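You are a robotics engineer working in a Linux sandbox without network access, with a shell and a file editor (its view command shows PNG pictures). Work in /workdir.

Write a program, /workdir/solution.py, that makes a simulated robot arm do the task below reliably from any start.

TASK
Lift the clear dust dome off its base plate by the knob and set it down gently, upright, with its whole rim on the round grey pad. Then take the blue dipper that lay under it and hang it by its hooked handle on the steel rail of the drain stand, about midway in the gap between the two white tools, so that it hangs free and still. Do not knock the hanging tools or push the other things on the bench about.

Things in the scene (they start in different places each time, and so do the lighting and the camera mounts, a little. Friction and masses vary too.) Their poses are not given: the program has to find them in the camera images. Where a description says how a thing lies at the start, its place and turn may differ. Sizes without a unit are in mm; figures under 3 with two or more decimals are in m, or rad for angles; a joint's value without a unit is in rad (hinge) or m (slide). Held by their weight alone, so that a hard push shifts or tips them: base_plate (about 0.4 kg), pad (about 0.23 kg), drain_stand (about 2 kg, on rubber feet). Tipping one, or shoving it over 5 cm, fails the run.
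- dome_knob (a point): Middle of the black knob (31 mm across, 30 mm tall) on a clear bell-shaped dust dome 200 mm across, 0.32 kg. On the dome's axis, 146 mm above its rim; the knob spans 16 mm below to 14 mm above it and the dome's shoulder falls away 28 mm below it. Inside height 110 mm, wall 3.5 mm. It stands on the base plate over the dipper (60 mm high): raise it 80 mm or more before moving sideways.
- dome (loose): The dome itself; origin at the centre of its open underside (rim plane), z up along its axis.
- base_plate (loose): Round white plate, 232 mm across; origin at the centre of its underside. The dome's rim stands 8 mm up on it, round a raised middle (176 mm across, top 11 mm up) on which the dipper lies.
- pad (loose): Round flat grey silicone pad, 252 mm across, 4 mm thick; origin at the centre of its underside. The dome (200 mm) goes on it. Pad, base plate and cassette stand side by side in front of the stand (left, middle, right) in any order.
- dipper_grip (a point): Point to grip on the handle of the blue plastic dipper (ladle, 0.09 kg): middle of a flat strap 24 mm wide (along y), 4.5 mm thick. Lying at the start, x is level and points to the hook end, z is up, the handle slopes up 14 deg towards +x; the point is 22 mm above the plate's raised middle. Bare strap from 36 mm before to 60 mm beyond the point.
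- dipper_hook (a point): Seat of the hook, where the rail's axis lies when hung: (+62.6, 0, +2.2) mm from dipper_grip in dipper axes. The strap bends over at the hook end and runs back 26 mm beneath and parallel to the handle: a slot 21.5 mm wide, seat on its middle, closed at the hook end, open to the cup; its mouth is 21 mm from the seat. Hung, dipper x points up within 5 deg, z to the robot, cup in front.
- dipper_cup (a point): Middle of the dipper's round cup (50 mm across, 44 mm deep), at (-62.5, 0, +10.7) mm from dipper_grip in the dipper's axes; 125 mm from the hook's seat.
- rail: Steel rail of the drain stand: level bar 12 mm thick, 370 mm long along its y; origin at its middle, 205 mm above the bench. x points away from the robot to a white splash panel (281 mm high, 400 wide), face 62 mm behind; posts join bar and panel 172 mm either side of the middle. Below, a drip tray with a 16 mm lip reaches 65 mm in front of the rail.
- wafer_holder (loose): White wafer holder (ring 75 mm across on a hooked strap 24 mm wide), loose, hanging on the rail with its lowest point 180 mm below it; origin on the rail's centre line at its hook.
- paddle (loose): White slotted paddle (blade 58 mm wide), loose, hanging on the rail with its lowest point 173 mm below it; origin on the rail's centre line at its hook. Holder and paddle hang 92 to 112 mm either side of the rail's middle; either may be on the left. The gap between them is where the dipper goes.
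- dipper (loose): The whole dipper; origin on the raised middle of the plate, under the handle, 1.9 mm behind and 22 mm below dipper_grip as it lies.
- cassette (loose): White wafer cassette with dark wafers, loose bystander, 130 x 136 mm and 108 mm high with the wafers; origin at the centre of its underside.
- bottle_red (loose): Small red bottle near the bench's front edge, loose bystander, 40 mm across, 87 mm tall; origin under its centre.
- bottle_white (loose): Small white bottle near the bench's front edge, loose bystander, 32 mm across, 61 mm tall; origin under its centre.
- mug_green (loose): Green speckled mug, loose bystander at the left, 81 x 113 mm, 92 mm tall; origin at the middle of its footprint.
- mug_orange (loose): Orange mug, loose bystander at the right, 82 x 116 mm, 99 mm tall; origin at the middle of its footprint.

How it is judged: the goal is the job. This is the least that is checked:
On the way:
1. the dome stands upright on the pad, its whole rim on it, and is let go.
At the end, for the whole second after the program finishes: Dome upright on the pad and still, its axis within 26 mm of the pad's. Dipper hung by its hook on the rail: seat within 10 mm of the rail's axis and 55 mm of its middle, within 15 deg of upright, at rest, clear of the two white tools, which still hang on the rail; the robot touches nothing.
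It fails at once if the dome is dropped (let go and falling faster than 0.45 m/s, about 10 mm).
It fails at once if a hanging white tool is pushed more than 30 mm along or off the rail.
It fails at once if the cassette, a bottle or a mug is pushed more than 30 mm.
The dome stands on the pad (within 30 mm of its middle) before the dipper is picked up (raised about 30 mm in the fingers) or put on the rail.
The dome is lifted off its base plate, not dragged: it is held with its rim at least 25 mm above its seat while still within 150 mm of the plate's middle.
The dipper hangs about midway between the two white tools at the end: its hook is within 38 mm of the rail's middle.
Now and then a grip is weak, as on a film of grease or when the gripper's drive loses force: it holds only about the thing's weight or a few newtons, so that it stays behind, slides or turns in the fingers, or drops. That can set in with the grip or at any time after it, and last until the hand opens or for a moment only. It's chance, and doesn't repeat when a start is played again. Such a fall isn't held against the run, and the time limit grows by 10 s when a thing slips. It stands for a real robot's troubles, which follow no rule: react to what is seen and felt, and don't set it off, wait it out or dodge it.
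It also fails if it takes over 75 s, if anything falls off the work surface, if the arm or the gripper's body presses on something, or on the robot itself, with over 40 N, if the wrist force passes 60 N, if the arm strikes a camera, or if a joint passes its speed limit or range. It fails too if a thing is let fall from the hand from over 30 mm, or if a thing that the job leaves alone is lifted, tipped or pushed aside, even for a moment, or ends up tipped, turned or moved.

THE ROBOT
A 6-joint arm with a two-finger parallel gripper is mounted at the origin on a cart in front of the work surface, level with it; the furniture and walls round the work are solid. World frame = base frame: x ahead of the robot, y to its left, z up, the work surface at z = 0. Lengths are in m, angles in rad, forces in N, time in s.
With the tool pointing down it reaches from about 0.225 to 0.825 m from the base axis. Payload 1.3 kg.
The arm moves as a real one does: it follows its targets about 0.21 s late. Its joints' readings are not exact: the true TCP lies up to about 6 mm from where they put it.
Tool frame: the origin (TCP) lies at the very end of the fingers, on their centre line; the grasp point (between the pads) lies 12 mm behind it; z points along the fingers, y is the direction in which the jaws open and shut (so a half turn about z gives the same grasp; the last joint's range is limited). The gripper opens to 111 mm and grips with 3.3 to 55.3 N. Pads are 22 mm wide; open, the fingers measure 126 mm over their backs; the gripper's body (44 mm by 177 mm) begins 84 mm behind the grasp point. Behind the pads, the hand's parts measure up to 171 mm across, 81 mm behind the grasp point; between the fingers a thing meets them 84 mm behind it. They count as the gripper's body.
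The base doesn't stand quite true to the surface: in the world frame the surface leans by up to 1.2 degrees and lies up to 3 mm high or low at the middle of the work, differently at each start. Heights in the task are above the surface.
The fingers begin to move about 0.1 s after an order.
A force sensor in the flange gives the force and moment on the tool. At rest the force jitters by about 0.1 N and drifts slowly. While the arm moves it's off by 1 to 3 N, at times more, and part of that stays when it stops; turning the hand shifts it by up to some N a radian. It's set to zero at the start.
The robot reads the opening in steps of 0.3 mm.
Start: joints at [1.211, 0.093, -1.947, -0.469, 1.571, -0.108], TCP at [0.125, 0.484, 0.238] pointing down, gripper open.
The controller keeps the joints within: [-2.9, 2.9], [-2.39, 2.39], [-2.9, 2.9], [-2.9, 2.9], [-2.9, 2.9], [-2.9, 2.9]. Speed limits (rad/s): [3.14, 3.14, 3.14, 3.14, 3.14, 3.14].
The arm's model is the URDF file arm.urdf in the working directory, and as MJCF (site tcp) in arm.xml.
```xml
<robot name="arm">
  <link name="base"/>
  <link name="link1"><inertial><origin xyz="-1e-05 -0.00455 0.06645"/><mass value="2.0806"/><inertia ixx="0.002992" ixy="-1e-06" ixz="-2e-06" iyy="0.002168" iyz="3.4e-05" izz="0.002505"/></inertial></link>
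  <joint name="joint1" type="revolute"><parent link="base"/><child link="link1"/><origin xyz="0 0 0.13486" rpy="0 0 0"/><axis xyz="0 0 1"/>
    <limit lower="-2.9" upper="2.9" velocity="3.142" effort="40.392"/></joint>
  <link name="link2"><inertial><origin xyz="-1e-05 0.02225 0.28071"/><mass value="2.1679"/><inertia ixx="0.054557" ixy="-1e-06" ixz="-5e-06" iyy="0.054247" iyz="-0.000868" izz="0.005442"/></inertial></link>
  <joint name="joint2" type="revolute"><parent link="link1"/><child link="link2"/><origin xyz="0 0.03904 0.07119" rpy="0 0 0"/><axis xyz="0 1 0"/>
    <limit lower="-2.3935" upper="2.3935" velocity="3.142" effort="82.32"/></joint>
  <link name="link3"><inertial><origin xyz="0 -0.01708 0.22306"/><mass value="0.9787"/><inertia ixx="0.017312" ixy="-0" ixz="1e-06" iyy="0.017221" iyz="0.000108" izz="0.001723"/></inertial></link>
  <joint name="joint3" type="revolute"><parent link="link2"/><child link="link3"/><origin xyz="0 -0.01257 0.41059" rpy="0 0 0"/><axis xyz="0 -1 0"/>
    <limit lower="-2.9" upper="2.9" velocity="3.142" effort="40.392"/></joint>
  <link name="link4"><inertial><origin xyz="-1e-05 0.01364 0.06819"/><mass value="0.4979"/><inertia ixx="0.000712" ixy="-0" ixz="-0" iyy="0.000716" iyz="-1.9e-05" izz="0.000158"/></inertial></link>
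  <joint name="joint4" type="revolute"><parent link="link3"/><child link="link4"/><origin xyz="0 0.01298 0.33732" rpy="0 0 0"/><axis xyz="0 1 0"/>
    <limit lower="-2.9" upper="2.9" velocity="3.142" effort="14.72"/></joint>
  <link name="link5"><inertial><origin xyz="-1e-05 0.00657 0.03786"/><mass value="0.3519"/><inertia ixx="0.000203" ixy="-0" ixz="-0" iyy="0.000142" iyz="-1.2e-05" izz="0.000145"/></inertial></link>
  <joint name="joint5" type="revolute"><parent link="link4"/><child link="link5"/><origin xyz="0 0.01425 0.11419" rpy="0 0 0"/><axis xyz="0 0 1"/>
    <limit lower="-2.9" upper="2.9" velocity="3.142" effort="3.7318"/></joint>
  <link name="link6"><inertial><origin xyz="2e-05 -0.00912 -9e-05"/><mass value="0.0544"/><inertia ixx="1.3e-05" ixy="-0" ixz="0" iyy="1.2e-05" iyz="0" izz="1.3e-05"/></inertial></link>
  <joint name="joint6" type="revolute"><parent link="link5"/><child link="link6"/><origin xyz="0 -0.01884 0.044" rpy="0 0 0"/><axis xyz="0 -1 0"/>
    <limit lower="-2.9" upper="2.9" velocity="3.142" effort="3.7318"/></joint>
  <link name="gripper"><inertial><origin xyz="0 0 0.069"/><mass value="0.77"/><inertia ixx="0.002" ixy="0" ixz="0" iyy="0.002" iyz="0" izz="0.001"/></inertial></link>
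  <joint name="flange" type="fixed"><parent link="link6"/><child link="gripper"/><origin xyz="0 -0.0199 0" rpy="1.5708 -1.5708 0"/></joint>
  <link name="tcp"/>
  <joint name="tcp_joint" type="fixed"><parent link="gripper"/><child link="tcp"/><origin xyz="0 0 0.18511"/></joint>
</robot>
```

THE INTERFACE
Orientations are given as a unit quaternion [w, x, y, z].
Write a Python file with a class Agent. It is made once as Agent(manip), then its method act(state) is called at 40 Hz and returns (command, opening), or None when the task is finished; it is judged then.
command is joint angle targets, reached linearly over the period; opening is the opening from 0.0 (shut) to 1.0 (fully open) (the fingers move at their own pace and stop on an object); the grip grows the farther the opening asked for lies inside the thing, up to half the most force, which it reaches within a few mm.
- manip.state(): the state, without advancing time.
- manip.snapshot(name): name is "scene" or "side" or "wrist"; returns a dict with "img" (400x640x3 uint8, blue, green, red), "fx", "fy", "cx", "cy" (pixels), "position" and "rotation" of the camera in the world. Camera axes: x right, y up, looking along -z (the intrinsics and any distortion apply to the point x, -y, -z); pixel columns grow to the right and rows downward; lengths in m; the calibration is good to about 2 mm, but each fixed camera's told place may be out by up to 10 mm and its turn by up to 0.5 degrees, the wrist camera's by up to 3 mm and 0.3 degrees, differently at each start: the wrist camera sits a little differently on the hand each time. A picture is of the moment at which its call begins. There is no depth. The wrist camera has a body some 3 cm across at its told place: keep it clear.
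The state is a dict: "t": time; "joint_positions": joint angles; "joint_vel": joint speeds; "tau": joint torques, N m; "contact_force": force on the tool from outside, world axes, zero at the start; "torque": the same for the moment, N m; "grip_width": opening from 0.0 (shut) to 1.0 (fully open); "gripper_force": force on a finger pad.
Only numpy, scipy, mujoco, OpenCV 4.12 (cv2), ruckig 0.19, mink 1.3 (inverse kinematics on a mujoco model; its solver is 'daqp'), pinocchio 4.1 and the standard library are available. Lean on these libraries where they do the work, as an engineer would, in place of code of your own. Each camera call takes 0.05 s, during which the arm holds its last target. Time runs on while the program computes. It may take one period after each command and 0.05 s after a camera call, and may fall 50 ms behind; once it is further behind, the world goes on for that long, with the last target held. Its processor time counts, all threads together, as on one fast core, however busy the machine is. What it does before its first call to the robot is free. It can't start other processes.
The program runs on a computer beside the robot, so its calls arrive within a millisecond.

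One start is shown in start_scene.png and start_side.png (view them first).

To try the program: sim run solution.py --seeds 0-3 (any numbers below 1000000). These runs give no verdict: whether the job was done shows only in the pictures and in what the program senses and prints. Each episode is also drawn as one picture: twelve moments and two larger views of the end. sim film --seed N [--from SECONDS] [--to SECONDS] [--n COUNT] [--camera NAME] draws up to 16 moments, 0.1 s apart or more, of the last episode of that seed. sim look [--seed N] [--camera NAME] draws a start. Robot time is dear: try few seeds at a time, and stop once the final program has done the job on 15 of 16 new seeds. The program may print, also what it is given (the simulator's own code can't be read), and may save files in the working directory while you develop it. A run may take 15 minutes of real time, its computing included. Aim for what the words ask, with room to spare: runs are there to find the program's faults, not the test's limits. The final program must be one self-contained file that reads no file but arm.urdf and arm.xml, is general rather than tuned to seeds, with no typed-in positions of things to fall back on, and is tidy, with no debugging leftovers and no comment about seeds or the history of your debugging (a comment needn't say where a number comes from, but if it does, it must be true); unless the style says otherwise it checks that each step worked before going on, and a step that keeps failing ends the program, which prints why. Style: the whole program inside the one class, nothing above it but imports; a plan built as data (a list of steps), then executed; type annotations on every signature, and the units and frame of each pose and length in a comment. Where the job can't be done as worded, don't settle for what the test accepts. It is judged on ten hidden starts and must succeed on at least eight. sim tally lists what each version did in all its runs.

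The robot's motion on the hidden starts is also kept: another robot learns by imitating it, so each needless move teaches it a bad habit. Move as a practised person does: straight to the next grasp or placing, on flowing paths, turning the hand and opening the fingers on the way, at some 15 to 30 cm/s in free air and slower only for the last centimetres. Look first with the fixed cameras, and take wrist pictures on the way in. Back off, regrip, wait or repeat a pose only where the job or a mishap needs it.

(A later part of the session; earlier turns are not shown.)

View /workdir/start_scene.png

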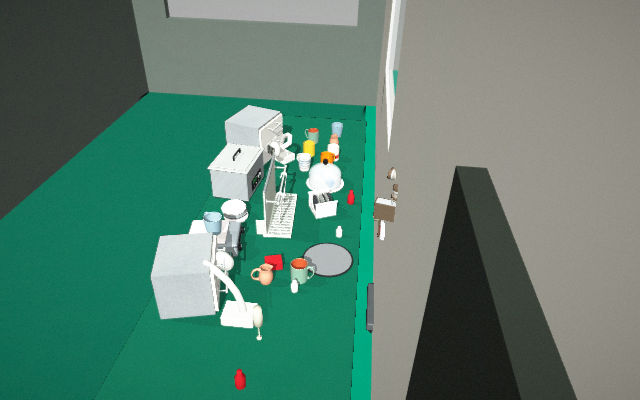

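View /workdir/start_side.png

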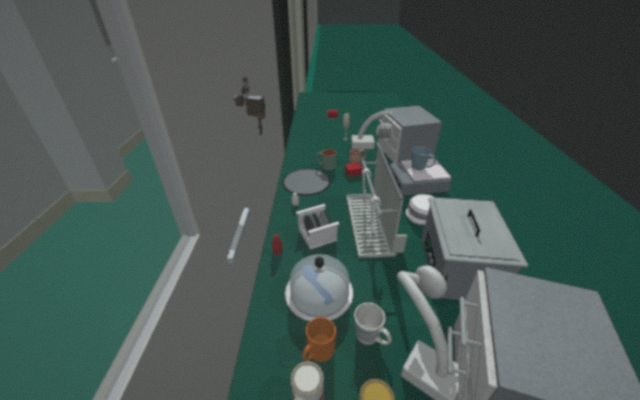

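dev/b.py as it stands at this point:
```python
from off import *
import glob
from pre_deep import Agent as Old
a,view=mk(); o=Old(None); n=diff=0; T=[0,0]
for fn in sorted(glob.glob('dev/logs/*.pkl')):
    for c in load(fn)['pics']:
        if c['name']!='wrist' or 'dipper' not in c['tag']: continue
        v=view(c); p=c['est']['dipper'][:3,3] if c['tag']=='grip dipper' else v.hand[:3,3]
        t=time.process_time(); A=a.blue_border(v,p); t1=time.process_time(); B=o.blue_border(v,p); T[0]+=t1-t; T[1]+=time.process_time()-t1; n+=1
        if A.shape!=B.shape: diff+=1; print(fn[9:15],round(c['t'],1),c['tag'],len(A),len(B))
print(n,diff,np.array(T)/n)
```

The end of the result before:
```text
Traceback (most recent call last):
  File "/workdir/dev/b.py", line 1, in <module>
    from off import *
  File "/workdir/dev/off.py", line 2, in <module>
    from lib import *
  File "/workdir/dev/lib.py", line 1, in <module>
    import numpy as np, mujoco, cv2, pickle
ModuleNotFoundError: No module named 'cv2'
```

```bash
cd /workdir/dev; OMP_NUM_THREADS=1 python3 b.py
```

```text
084808 10.7 grip dipper 0 21
838 1 [0.0024 0.0017]
```

```bash
cd /workdir; sim run solution.py --seeds 100-103; sim tally | tail -2
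```

```text
seed 100: ran (22.71 s, 0.13 s of it while the program computed)
  peaks (forces smoothed over 0.04 s; joint_speed as a share of its limit): {'wrist_N': 13.28, 'joint_speed': 0.61}
  printed:
    Done after 21.4 s.
seed 101: ran (22.42 s, 0.12 s of it while the program computed)
  peaks (forces smoothed over 0.04 s; joint_speed as a share of its limit): {'wrist_N': 12.29, 'joint_speed': 0.51}
  printed:
    Done after 21.1 s.
seed 102: ran (21.85 s, 0.12 s of it while the program computed)
  peaks (forces smoothed over 0.04 s; joint_speed as a share of its limit): {'wrist_N': 11.55, 'joint_speed': 0.54}
  printed:
    Done after 20.6 s.
seed 103: ran (18.62 s, 0.12 s of it while the program computed)
  peaks (forces smoothed over 0.04 s; joint_speed as a share of its limit): {'wrist_N': 9.21, 'joint_speed': 0.42}
  printed:
    Done after 17.3 s.
seed 100 drawn, picture: /workdir/pics/film_48_100.png
seed 101 drawn, picture: /workdir/pics/film_48_101.png
seed 102 drawn, picture: /workdir/pics/film_48_102.png
seed 103 drawn, picture: /workdir/pics/film_48_103.png
4 run
version 18, dev/logged.py: 1 runs, on seeds 4; peak wrist force 6 N, highest fall 132 mm, largest shift of a thing to be left alone 3 mm
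version 19, solution.py as it stands: 4 runs, on seeds 100-103; peak wrist force 13 N, highest fall 0 mm, largest shift of a thing to be left alone 1 mm
```

```bash
cd /workdir; cat > dev/ends.py <<'E'
import sys,glob,cv2,numpy as np,os
R=[]
for s in sys.argv[1:]:
    im=cv2.imread(max(glob.glob(f'/workdir/pics/film_*_{s}.png'),key=os.path.getmtime)); w=im[675:,:600]; sd=cv2.resize(im[790:1060,760:1060],(500,450),interpolation=cv2.INTER_CUBIC)
    r=np.hstack([w,sd]); cv2.putText(r,s,(520,30),0,0.9,(0,255,255),2); R.append(r)
cv2.imwrite('/workdir/dev/o.png',np.vstack([np.hstack(R[i:i+2]) for i in range(0,len(R),2)]))
E
python3 dev/ends.py 100 101 102 103
```

View /workdir/dev/o.png

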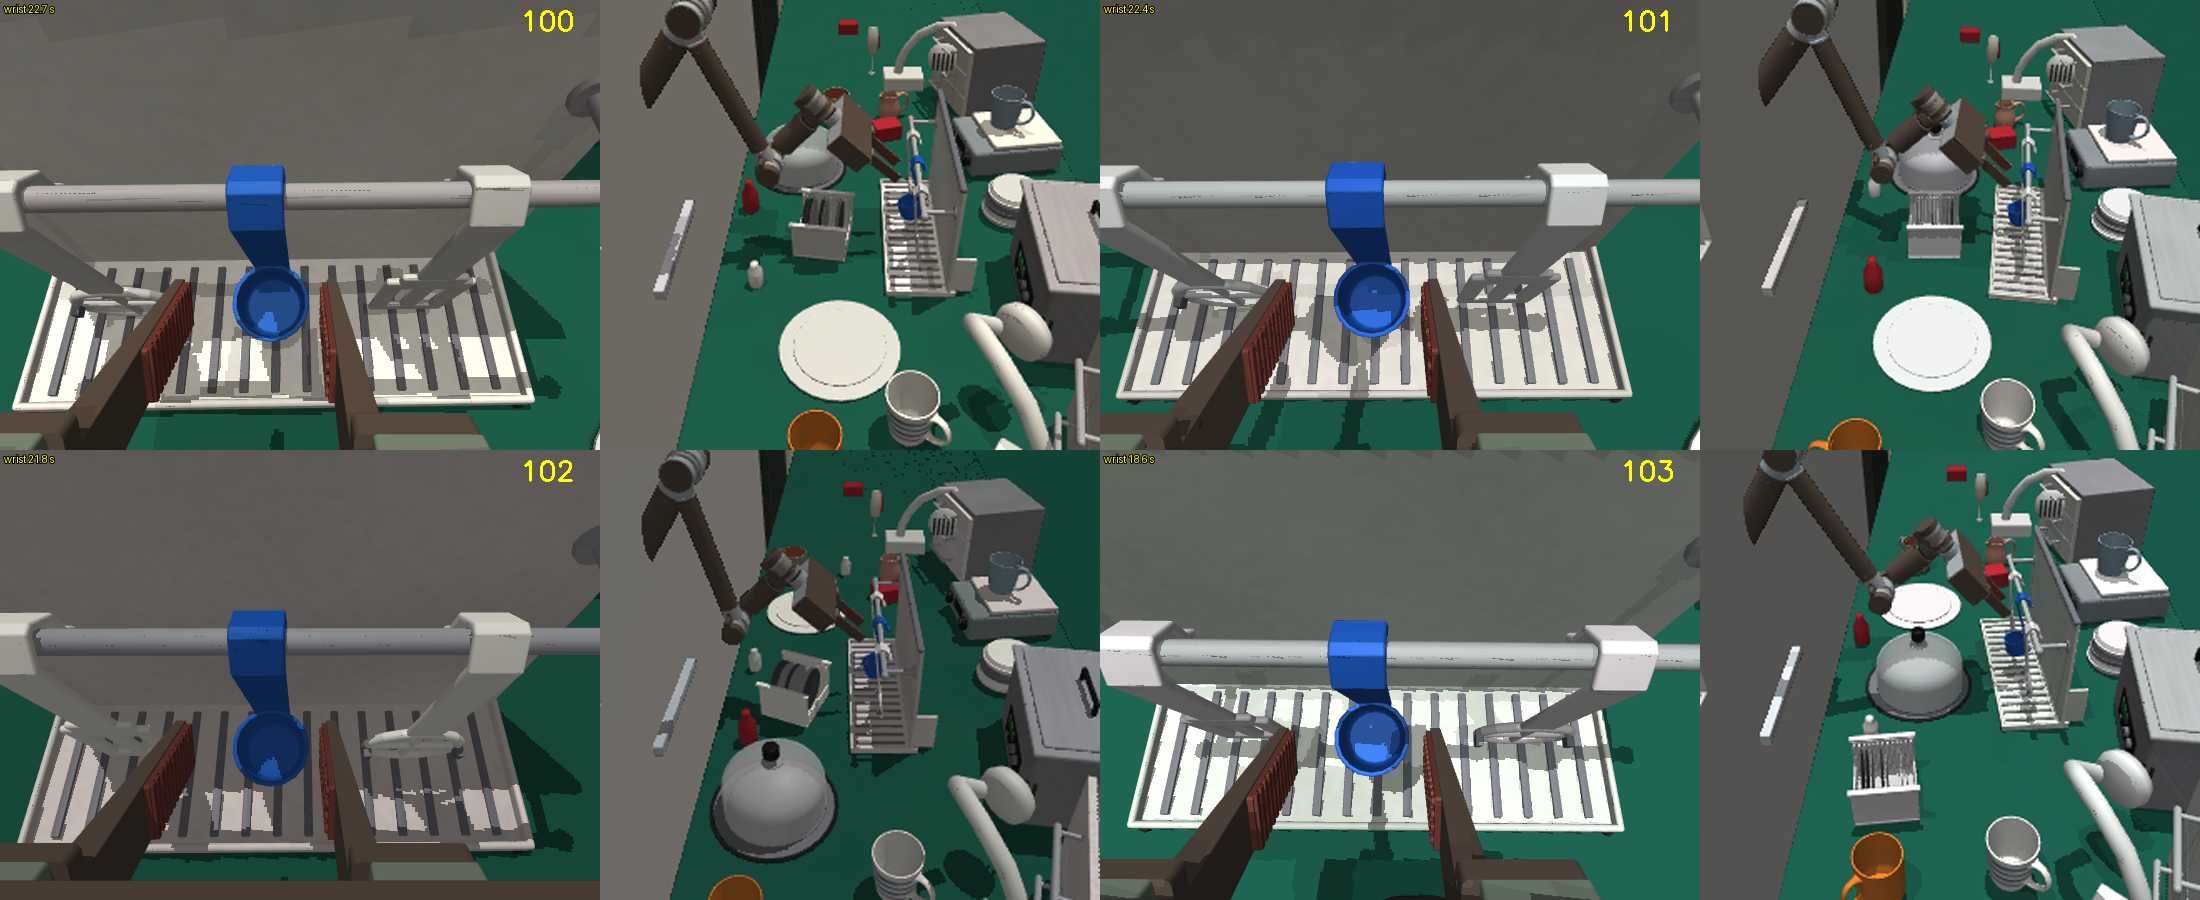

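```bash
cd /workdir; sim run solution.py --seeds 104-107 | grep -v drawn; sim tally | tail -1; python3 dev/ends.py 104 105 106 107
```

View /workdir/dev/o.png

```text
seed 104: ran (19.83 s, 0.13 s of it while the program computed)
  peaks (forces smoothed over 0.04 s; joint_speed as a share of its limit): {'wrist_N': 13.31, 'joint_speed': 0.51}
  printed:
    Done after 18.5 s.
seed 105: ran (20.17 s, 0.15 s of it while the program computed)
  peaks (forces smoothed over 0.04 s; joint_speed as a share of its limit): {'wrist_N': 11.7, 'joint_speed': 0.37}
  printed:
    Done after 18.9 s.
seed 106: ran (21.16 s, 0.16 s of it while the program computed)
  peaks (forces smoothed over 0.04 s; joint_speed as a share of its limit): {'wrist_N': 19.35, 'joint_speed': 0.42}
  printed:
    Done after 19.9 s.
seed 107: ran (18.67 s, 0.15 s of it while the program computed)
  peaks (forces smoothed over 0.04 s; joint_speed as a share of its limit): {'wrist_N': 10.05, 'joint_speed': 0.56}
  printed:
    Done after 17.4 s.
4 run
version 19, solution.py as it stands: 8 runs, on seeds 100-107; peak wrist force 19 N, highest fall 0 mm, largest shift of a thing to be left alone 2 mm
```

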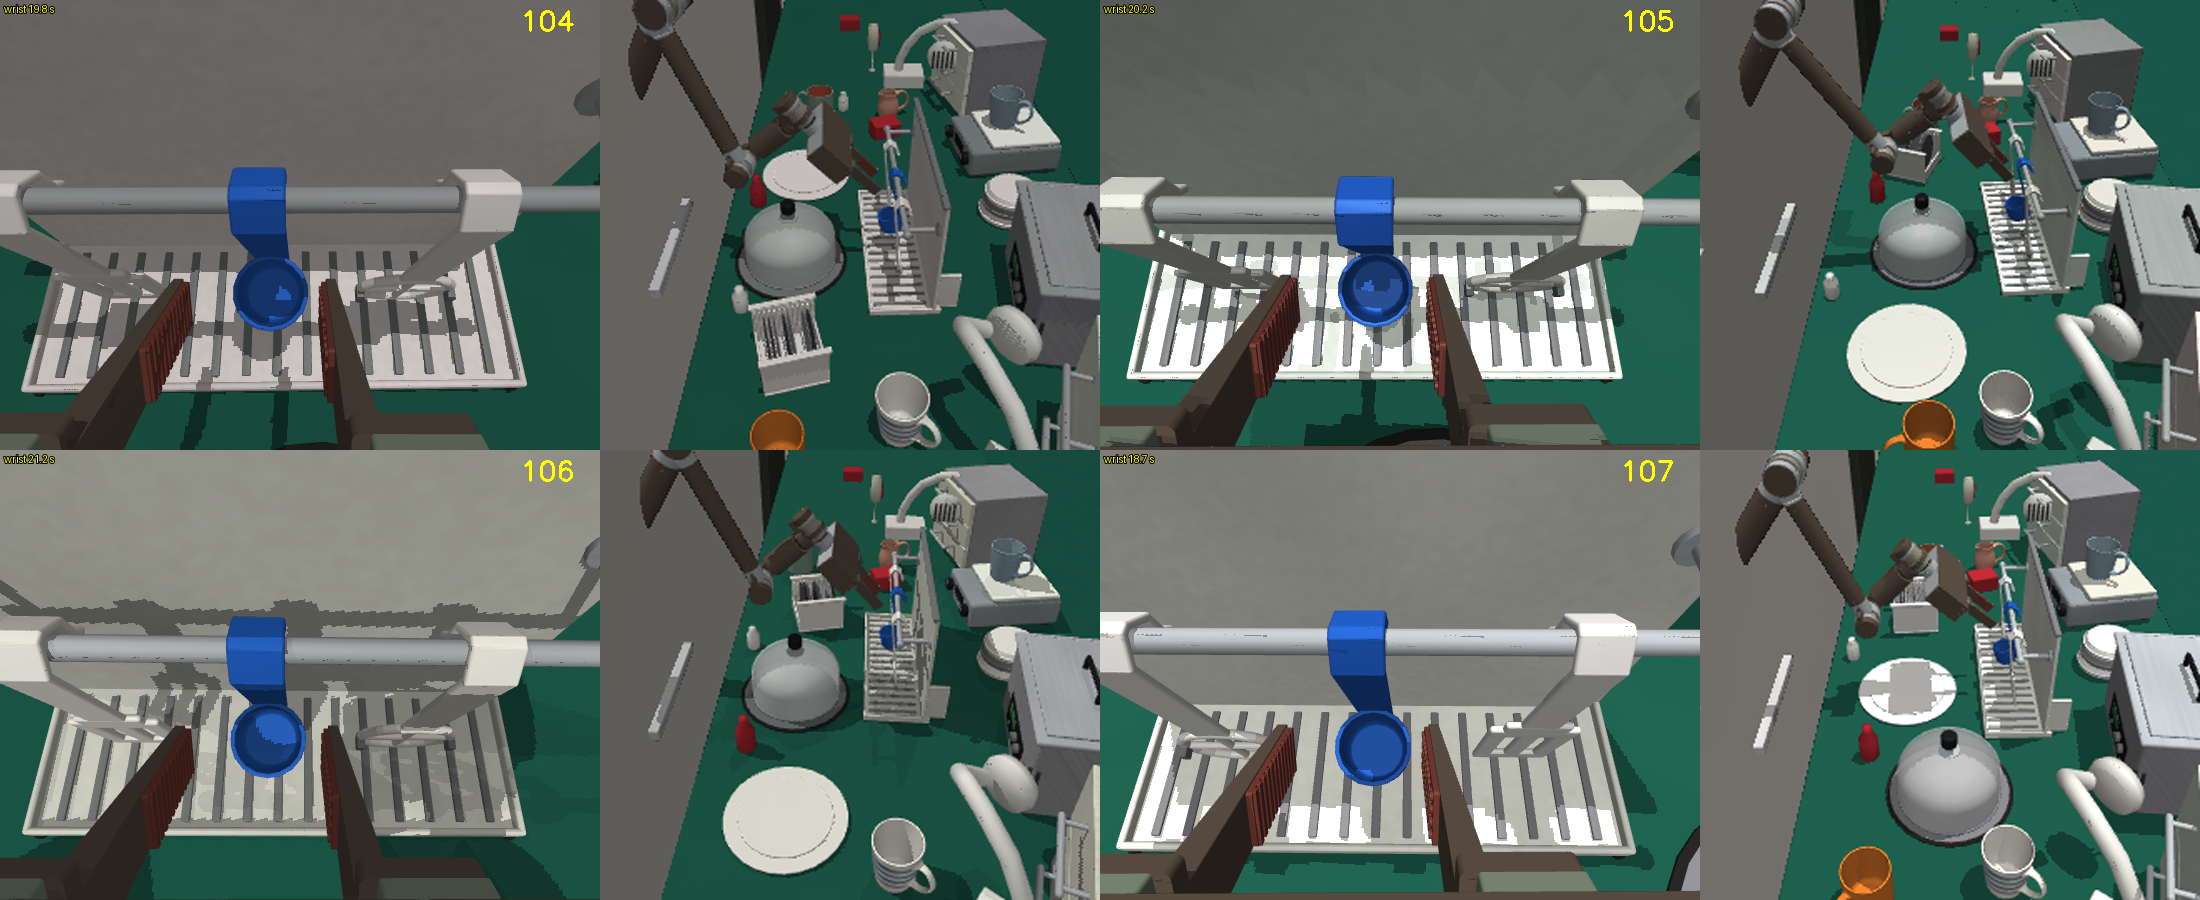

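```bash
cd /workdir; sim run solution.py --seeds 108-111 | grep -v drawn; sim tally | tail -1; python3 dev/ends.py 108 109 110 111
```

View /workdir/dev/o.png

```text
seed 108: ran (22.58 s, 0.16 s of it while the program computed)
  peaks (forces smoothed over 0.04 s; joint_speed as a share of its limit): {'wrist_N': 11.36, 'joint_speed': 0.4}
  printed:
    12.2 s, carry dipper: the dipper slipped from the fingers
    Done after 21.3 s.
seed 109: ran (22.27 s, 0.12 s of it while the program computed)
  peaks (forces smoothed over 0.04 s; joint_speed as a share of its limit): {'wrist_N': 8.44, 'joint_speed': 0.54}
  printed:
    4.2 s, set dome on pad: the dome slipped from the fingers
    Done after 21.0 s.
seed 110: ran (18.88 s, 0.13 s of it while the program computed)
  peaks (forces smoothed over 0.04 s; joint_speed as a share of its limit): {'wrist_N': 10.83, 'joint_speed': 0.58}
  printed:
    Done after 17.6 s.
seed 111: ran (18.19 s, 0.14 s of it while the program computed)
  peaks (forces smoothed over 0.04 s; joint_speed as a share of its limit): {'wrist_N': 8.24, 'joint_speed': 0.52}
  printed:
    Done after 16.9 s.
4 run
version 19, solution.py as it stands: 12 runs, on seeds 100-111; peak wrist force 19 N, highest fall 1 mm, largest shift of a thing to be left alone 6 mm
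```

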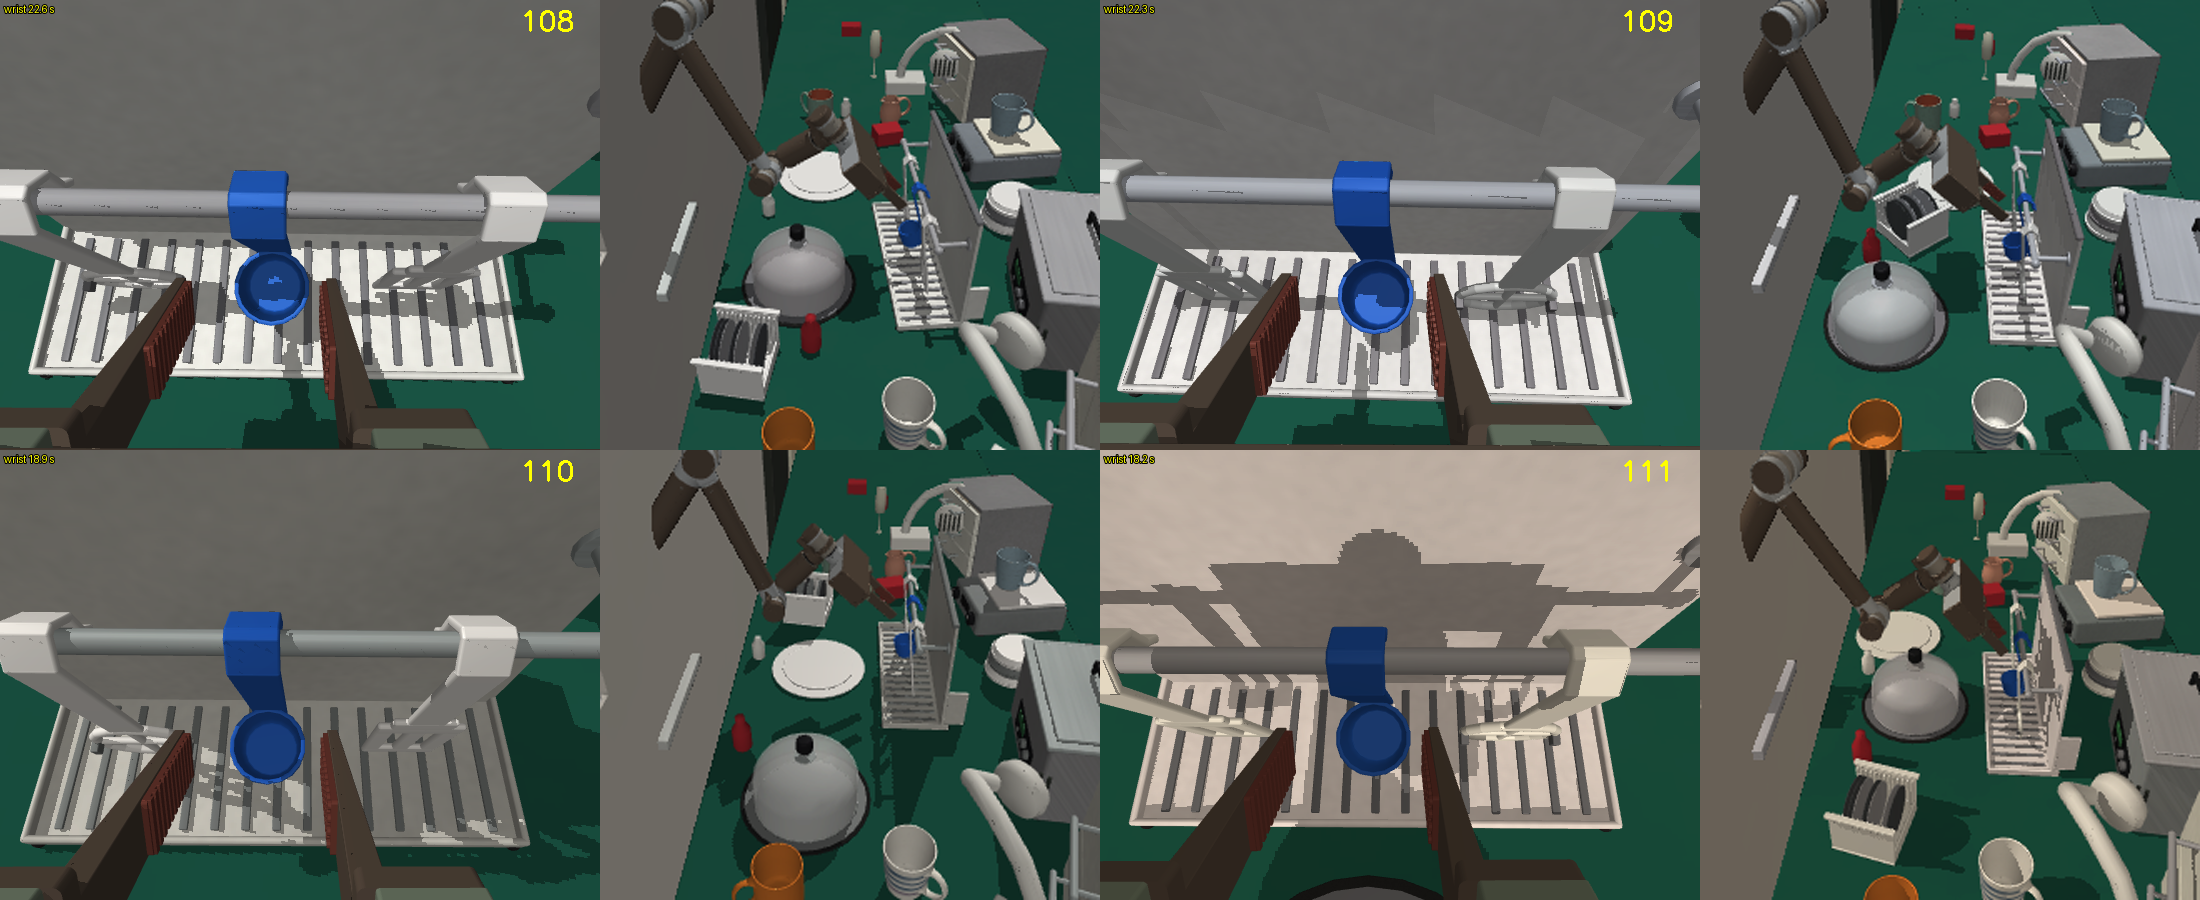

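```bash
cd /workdir; for s in 108 109 110 111; do sim film --seed $s --from 0 --to 30 --n 2 --camera side; done; sim film --help 2>&1 | head -20; python3 -c "
import cv2,glob
for f in sorted(glob.glob('pics/part_*_1??.png')): print(f,cv2.imread(f).shape)"
```

```text
picture: /workdir/pics/part_5_108.png
picture: /workdir/pics/part_6_109.png
picture: /workdir/pics/part_7_110.png
picture: /workdir/pics/part_8_111.png
usage: sim film [-h] [--seed SEED] [--from START] [--to STOP] [--n N]
                [--camera CAMERA]

options:
  -h, --help       show this help message and exit
  --seed SEED
  --from START
  --to STOP
  --n N
  --camera CAMERA
pics/part_5_108.png (450, 1200, 3)
pics/part_6_109.png (450, 1200, 3)
pics/part_7_110.png (450, 1200, 3)
pics/part_8_111.png (450, 1200, 3)
```

```bash
cd /workdir; python3 -c "
import cv2,glob,numpy as np
R=[]
for f in sorted(glob.glob('pics/part_*_1??.png')):
    im=cv2.imread(f); a,b=im[:,:600],im[:,600:]; d=np.clip(cv2.absdiff(a,b).astype(int)*3,0,255).astype(np.uint8)
    R.append(np.hstack([cv2.resize(x[130:400,190:430],None,fx=2,fy=2,interpolation=cv2.INTER_CUBIC) for x in (a,d)]))
cv2.imwrite('dev/o.png',np.vstack([np.hstack(R[:2]),np.hstack(R[2:])]))"
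```

View /workdir/dev/o.png

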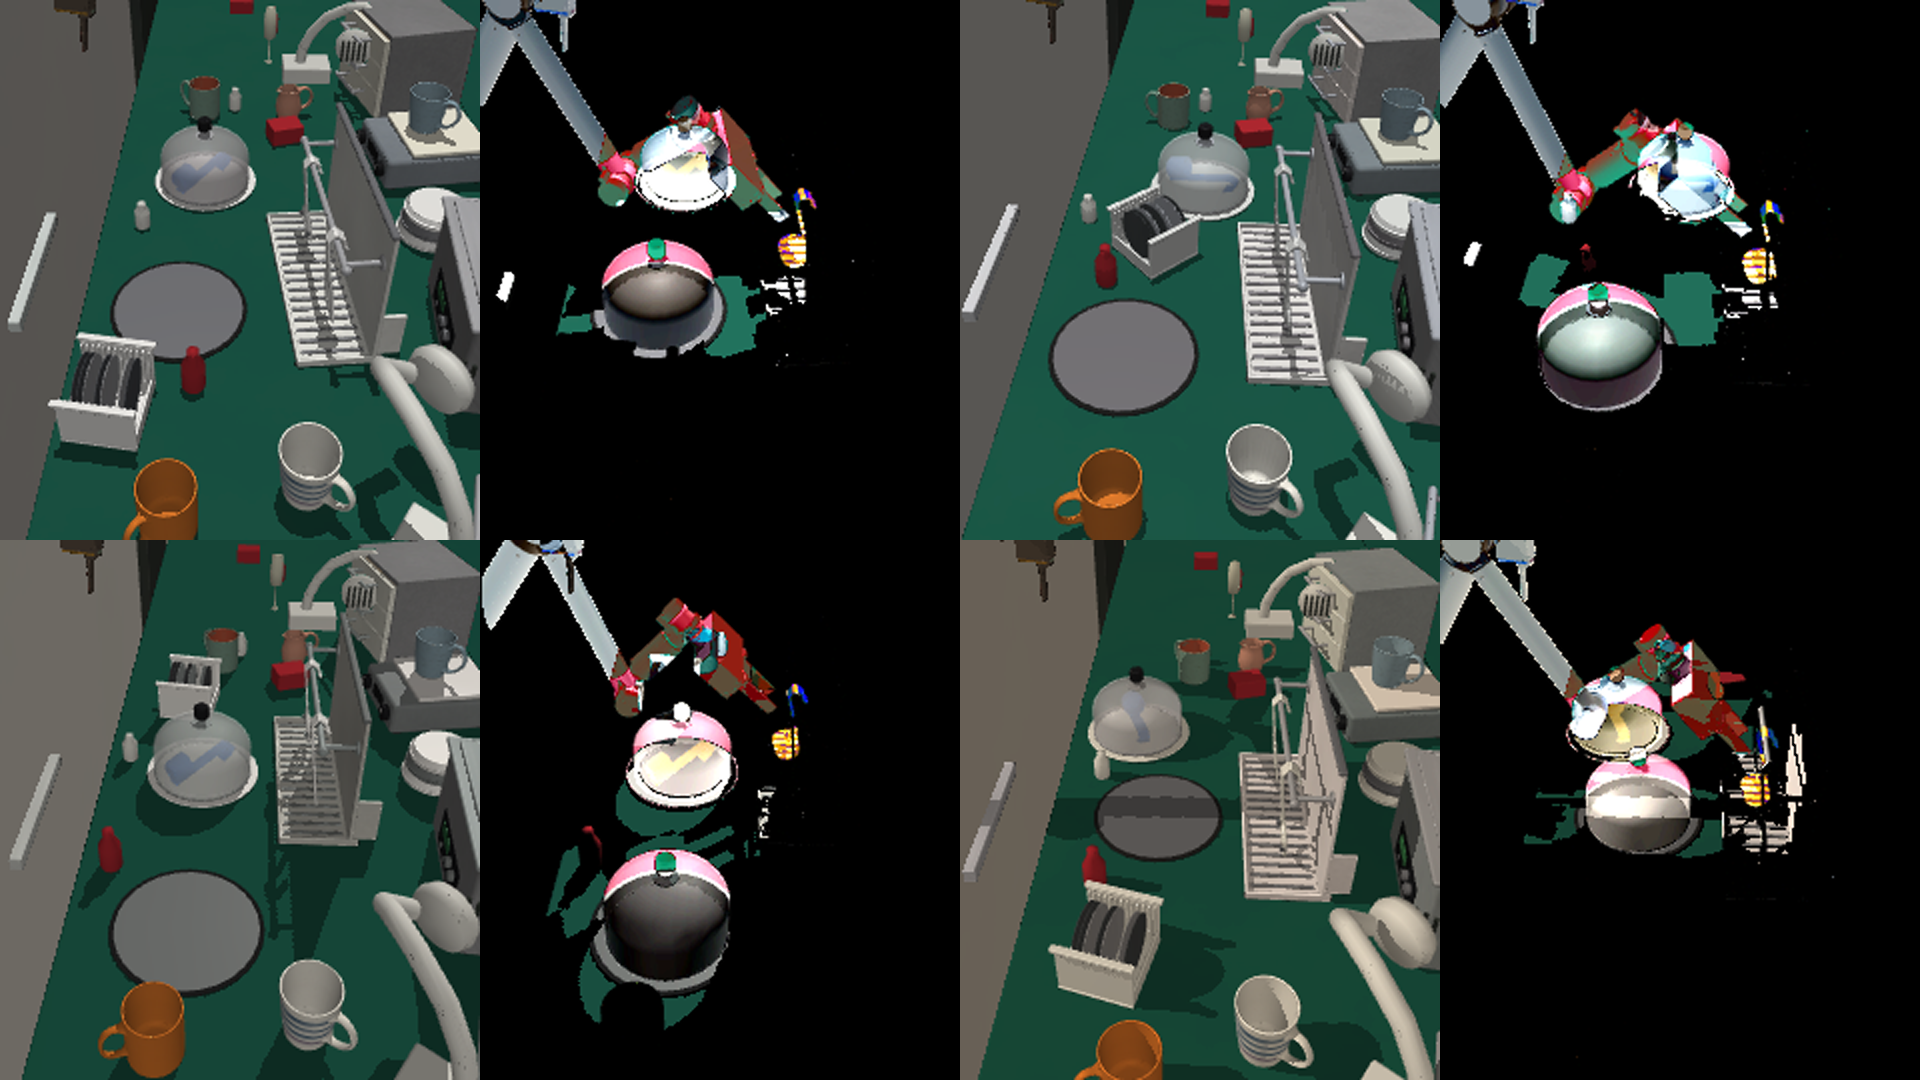

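```bash
cd /workdir; sim film --seed 109 --from 2.6 --to 8.6 --n 16 --camera wrist; sim film --seed 109 --from 2.6 --to 8.6 --n 16 --camera side;  sim film --seed 108 --from 10.5 --to 16.5 --n 16 --camera wrist
```

View /workdir/pics/part_9_109.png

View /workdir/pics/part_11_108.png

```text
picture: /workdir/pics/part_9_109.png
picture: /workdir/pics/part_10_109.png
picture: /workdir/pics/part_11_108.png
```

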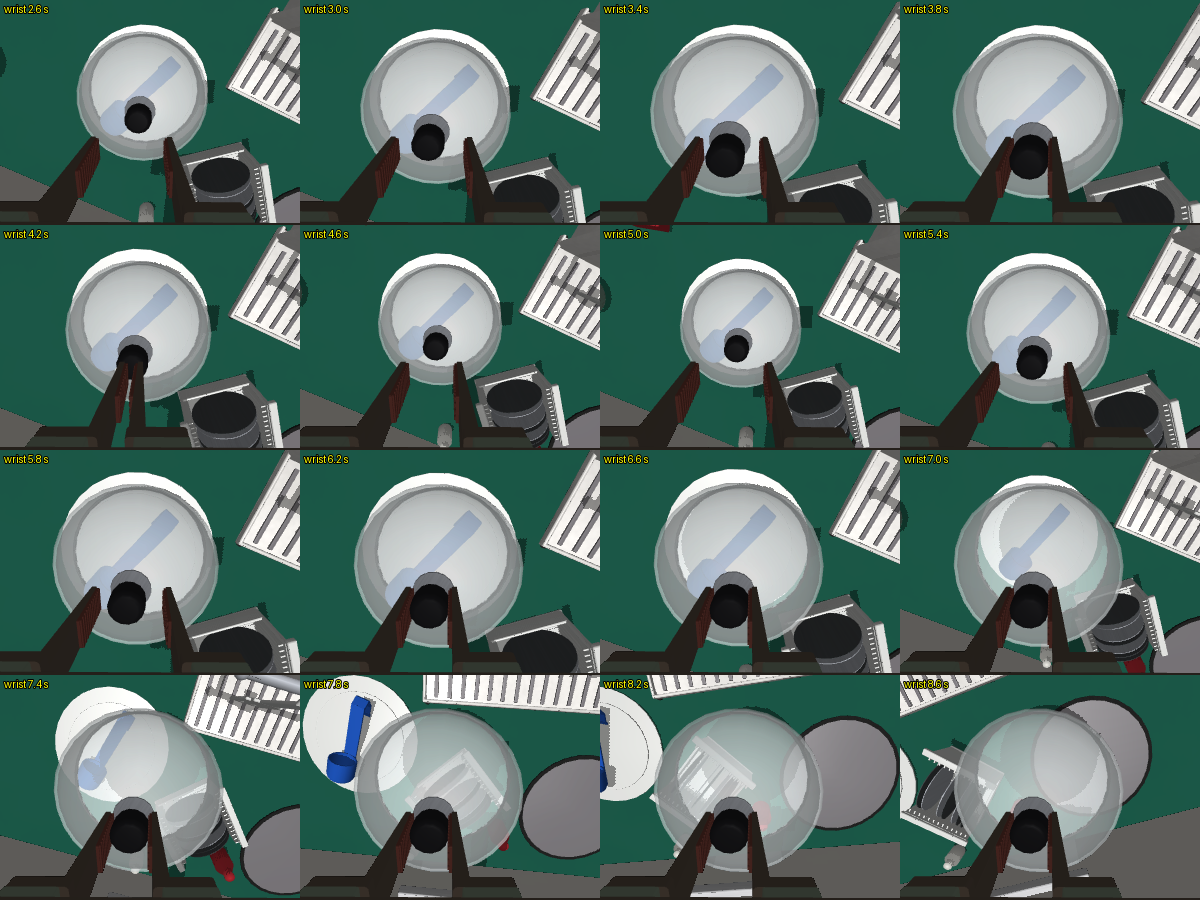

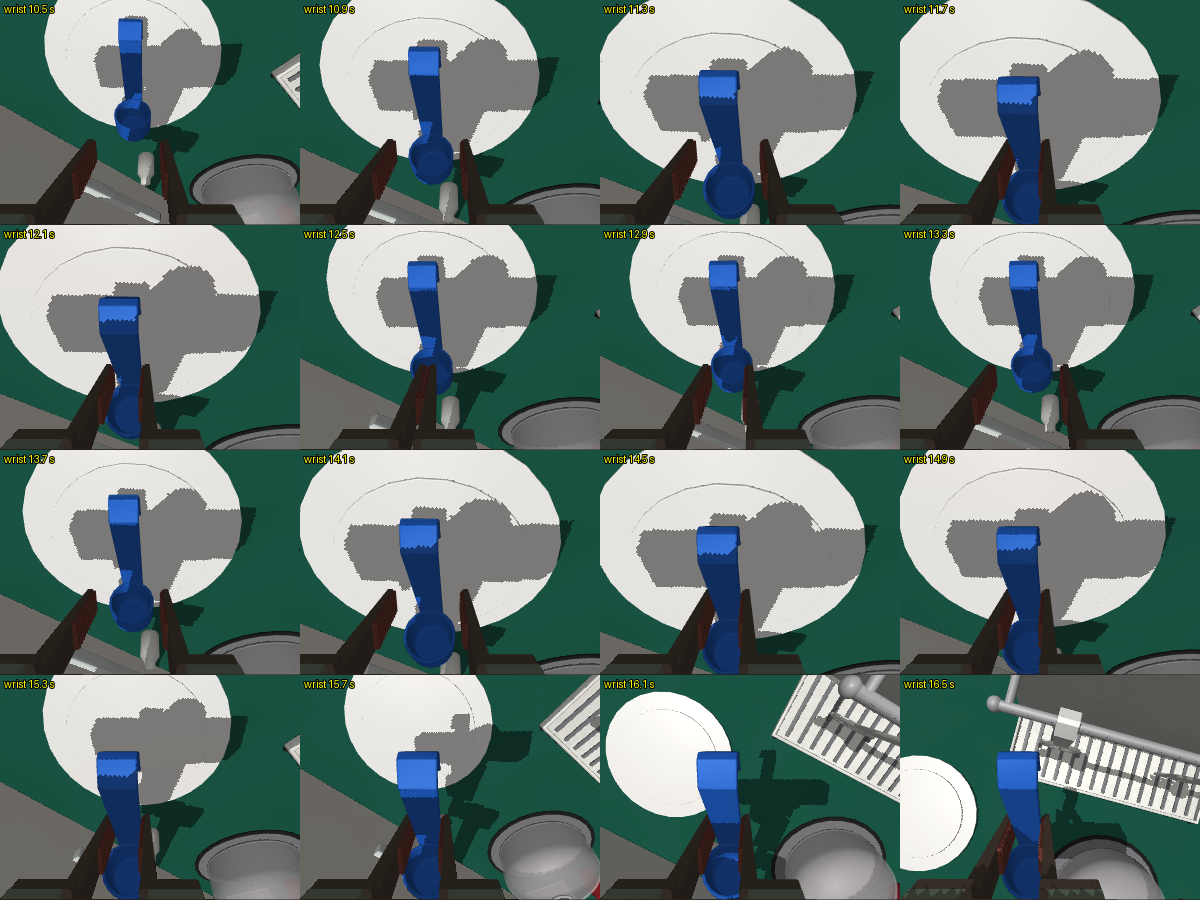

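```bash
cd /workdir; sim run solution.py --seeds 112-115 | grep -v drawn; sim tally | tail -1; python3 dev/ends.py 112 113 114 115
```

View /workdir/dev/o.png

```text
seed 112: ran (21.28 s, 0.13 s of it while the program computed)
  peaks (forces smoothed over 0.04 s; joint_speed as a share of its limit): {'wrist_N': 11.1, 'joint_speed': 0.57}
  printed:
    Done after 20.0 s.
seed 113: ran (22.46 s, 0.13 s of it while the program computed)
  peaks (forces smoothed over 0.04 s; joint_speed as a share of its limit): {'wrist_N': 8.87, 'joint_speed': 0.4}
  printed:
    Done after 21.2 s.
seed 114: ran (19.77 s, 0.12 s of it while the program computed)
  peaks (forces smoothed over 0.04 s; joint_speed as a share of its limit): {'wrist_N': 8.57, 'joint_speed': 0.51}
  printed:
    Done after 18.5 s.
seed 115: ran (23.3 s, 0.12 s of it while the program computed)
  peaks (forces smoothed over 0.04 s; joint_speed as a share of its limit): {'wrist_N': 8.83, 'joint_speed': 0.55}
  printed:
    Done after 22.0 s.
4 run
version 19, solution.py as it stands: 16 runs, on seeds 100-115; peak wrist force 19 N, highest fall 1 mm, largest shift of a thing to be left alone 6 mm
```

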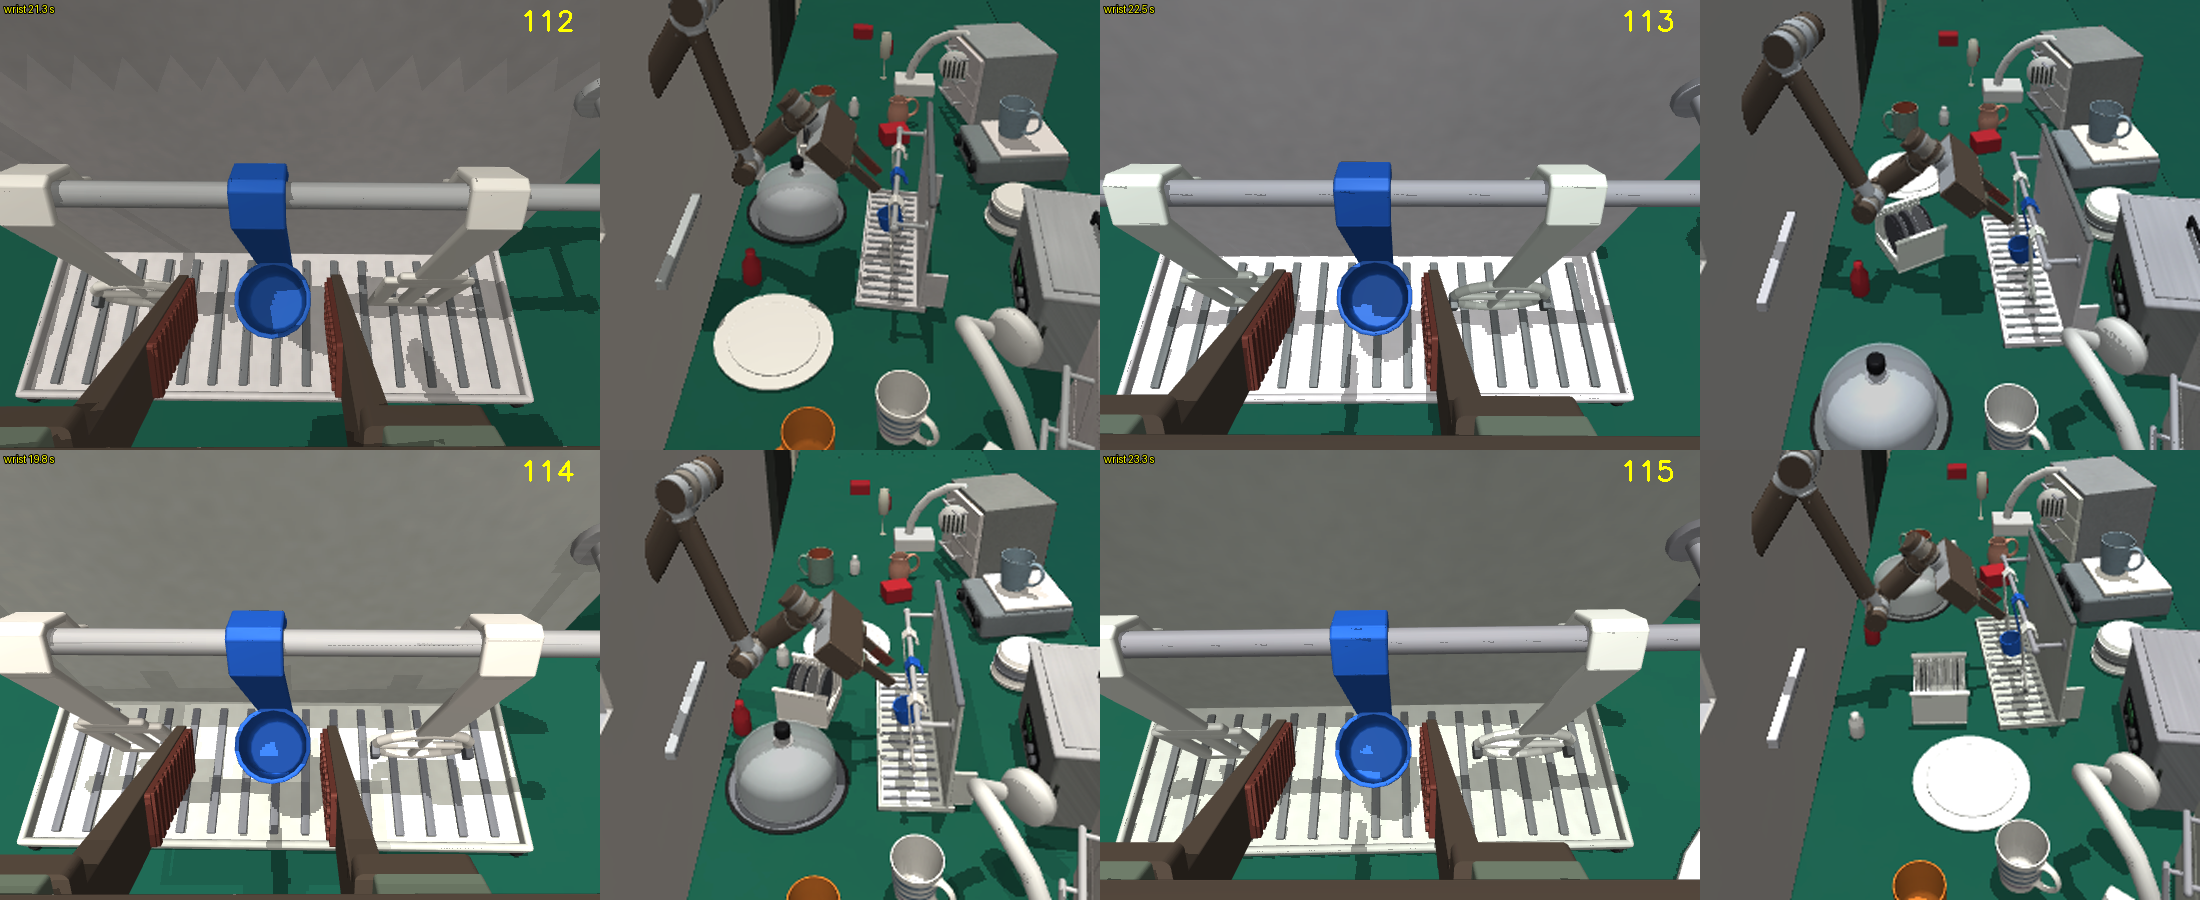

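```bash
cd /workdir; grep -n -i -E "seed|debug|todo|open\(|pickle|print\(|\.xml|\.urdf" solution.py; python3 - <<'E'
import ast
t=ast.parse(open('solution.py').read()); print([type(n).__name__ for n in t.body])
print([n.name for n in ast.walk(t) if isinstance(n,ast.FunctionDef) and (n.returns is None or any(a.annotation is None for a in n.args.args if a.arg!='self'))])
E
wc -l solution.py; sim tally | tail -12
```

```text
89:        self.arm = mink.Configuration(mujoco.MjModel.from_xml_path("arm.xml"))
173:                print(f"{self.now():.1f} s, {step.name}: {why}")
175:                    print(f"Giving up: '{step.name}' keeps failing ({why}).")
177:        print(f"Done after {self.now():.1f} s.")
['ImportFrom', 'ImportFrom', 'ImportFrom', 'ImportFrom', 'Import', 'Import', 'Import', 'Import', 'Import', 'ImportFrom', 'ImportFrom', 'ImportFrom', 'ClassDef']
[]
1152 solution.py
version 8, dev/logged.py: 8 runs, on seeds 1-4,12-15; peak wrist force 14 N, highest fall 0 mm, largest shift of a thing to be left alone 2 mm
version 9, dev/logged.py: 1 runs, on seeds 15; peak wrist force 6 N, highest fall 116 mm, largest shift of a thing to be left alone 1 mm
version 10, dev/logged.py: 1 runs, on seeds 15; peak wrist force 8 N, highest fall 107 mm, largest shift of a thing to be left alone 2 mm
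version 11, dev/logged.py: 1 runs, on seeds 2; peak wrist force 43 N, highest fall 2 mm, largest shift of a thing to be left alone 21 mm
version 12, dev/logged.py: 1 runs, on seeds 4; peak wrist force 15 N, highest fall 146 mm, largest shift of a thing to be left alone 2 mm
version 13, dev/logged.py: 1 runs, on seeds 6; peak wrist force 10 N, highest fall 36 mm, largest shift of a thing to be left alone 1 mm
version 14, dev/logged.py: 1 runs, on seeds 2; peak wrist force 8 N, highest fall 0 mm, largest shift of a thing to be left alone 0 mm
version 15, dev/logged.py: 1 runs, on seeds 4; peak wrist force 16 N, highest fall 132 mm, largest shift of a thing to be left alone 0 mm
version 16, dev/logged.py: 1 runs, on seeds 2; peak wrist force 13 N, highest fall 1 mm, largest shift of a thing to be left alone 1 mm
version 17, dev/logged.py: 1 runs, on seeds 4; peak wrist force 15 N, highest fall 119 mm, largest shift of a thing to be left alone 0 mm
version 18, dev/logged.py: 1 runs, on seeds 4; peak wrist force 6 N, highest fall 132 mm, largest shift of a thing to be left alone 3 mm
version 19, solution.py as it stands: 16 runs, on seeds 100-115; peak wrist force 19 N, highest fall 1 mm, largest shift of a thing to be left alone 6 mm
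```

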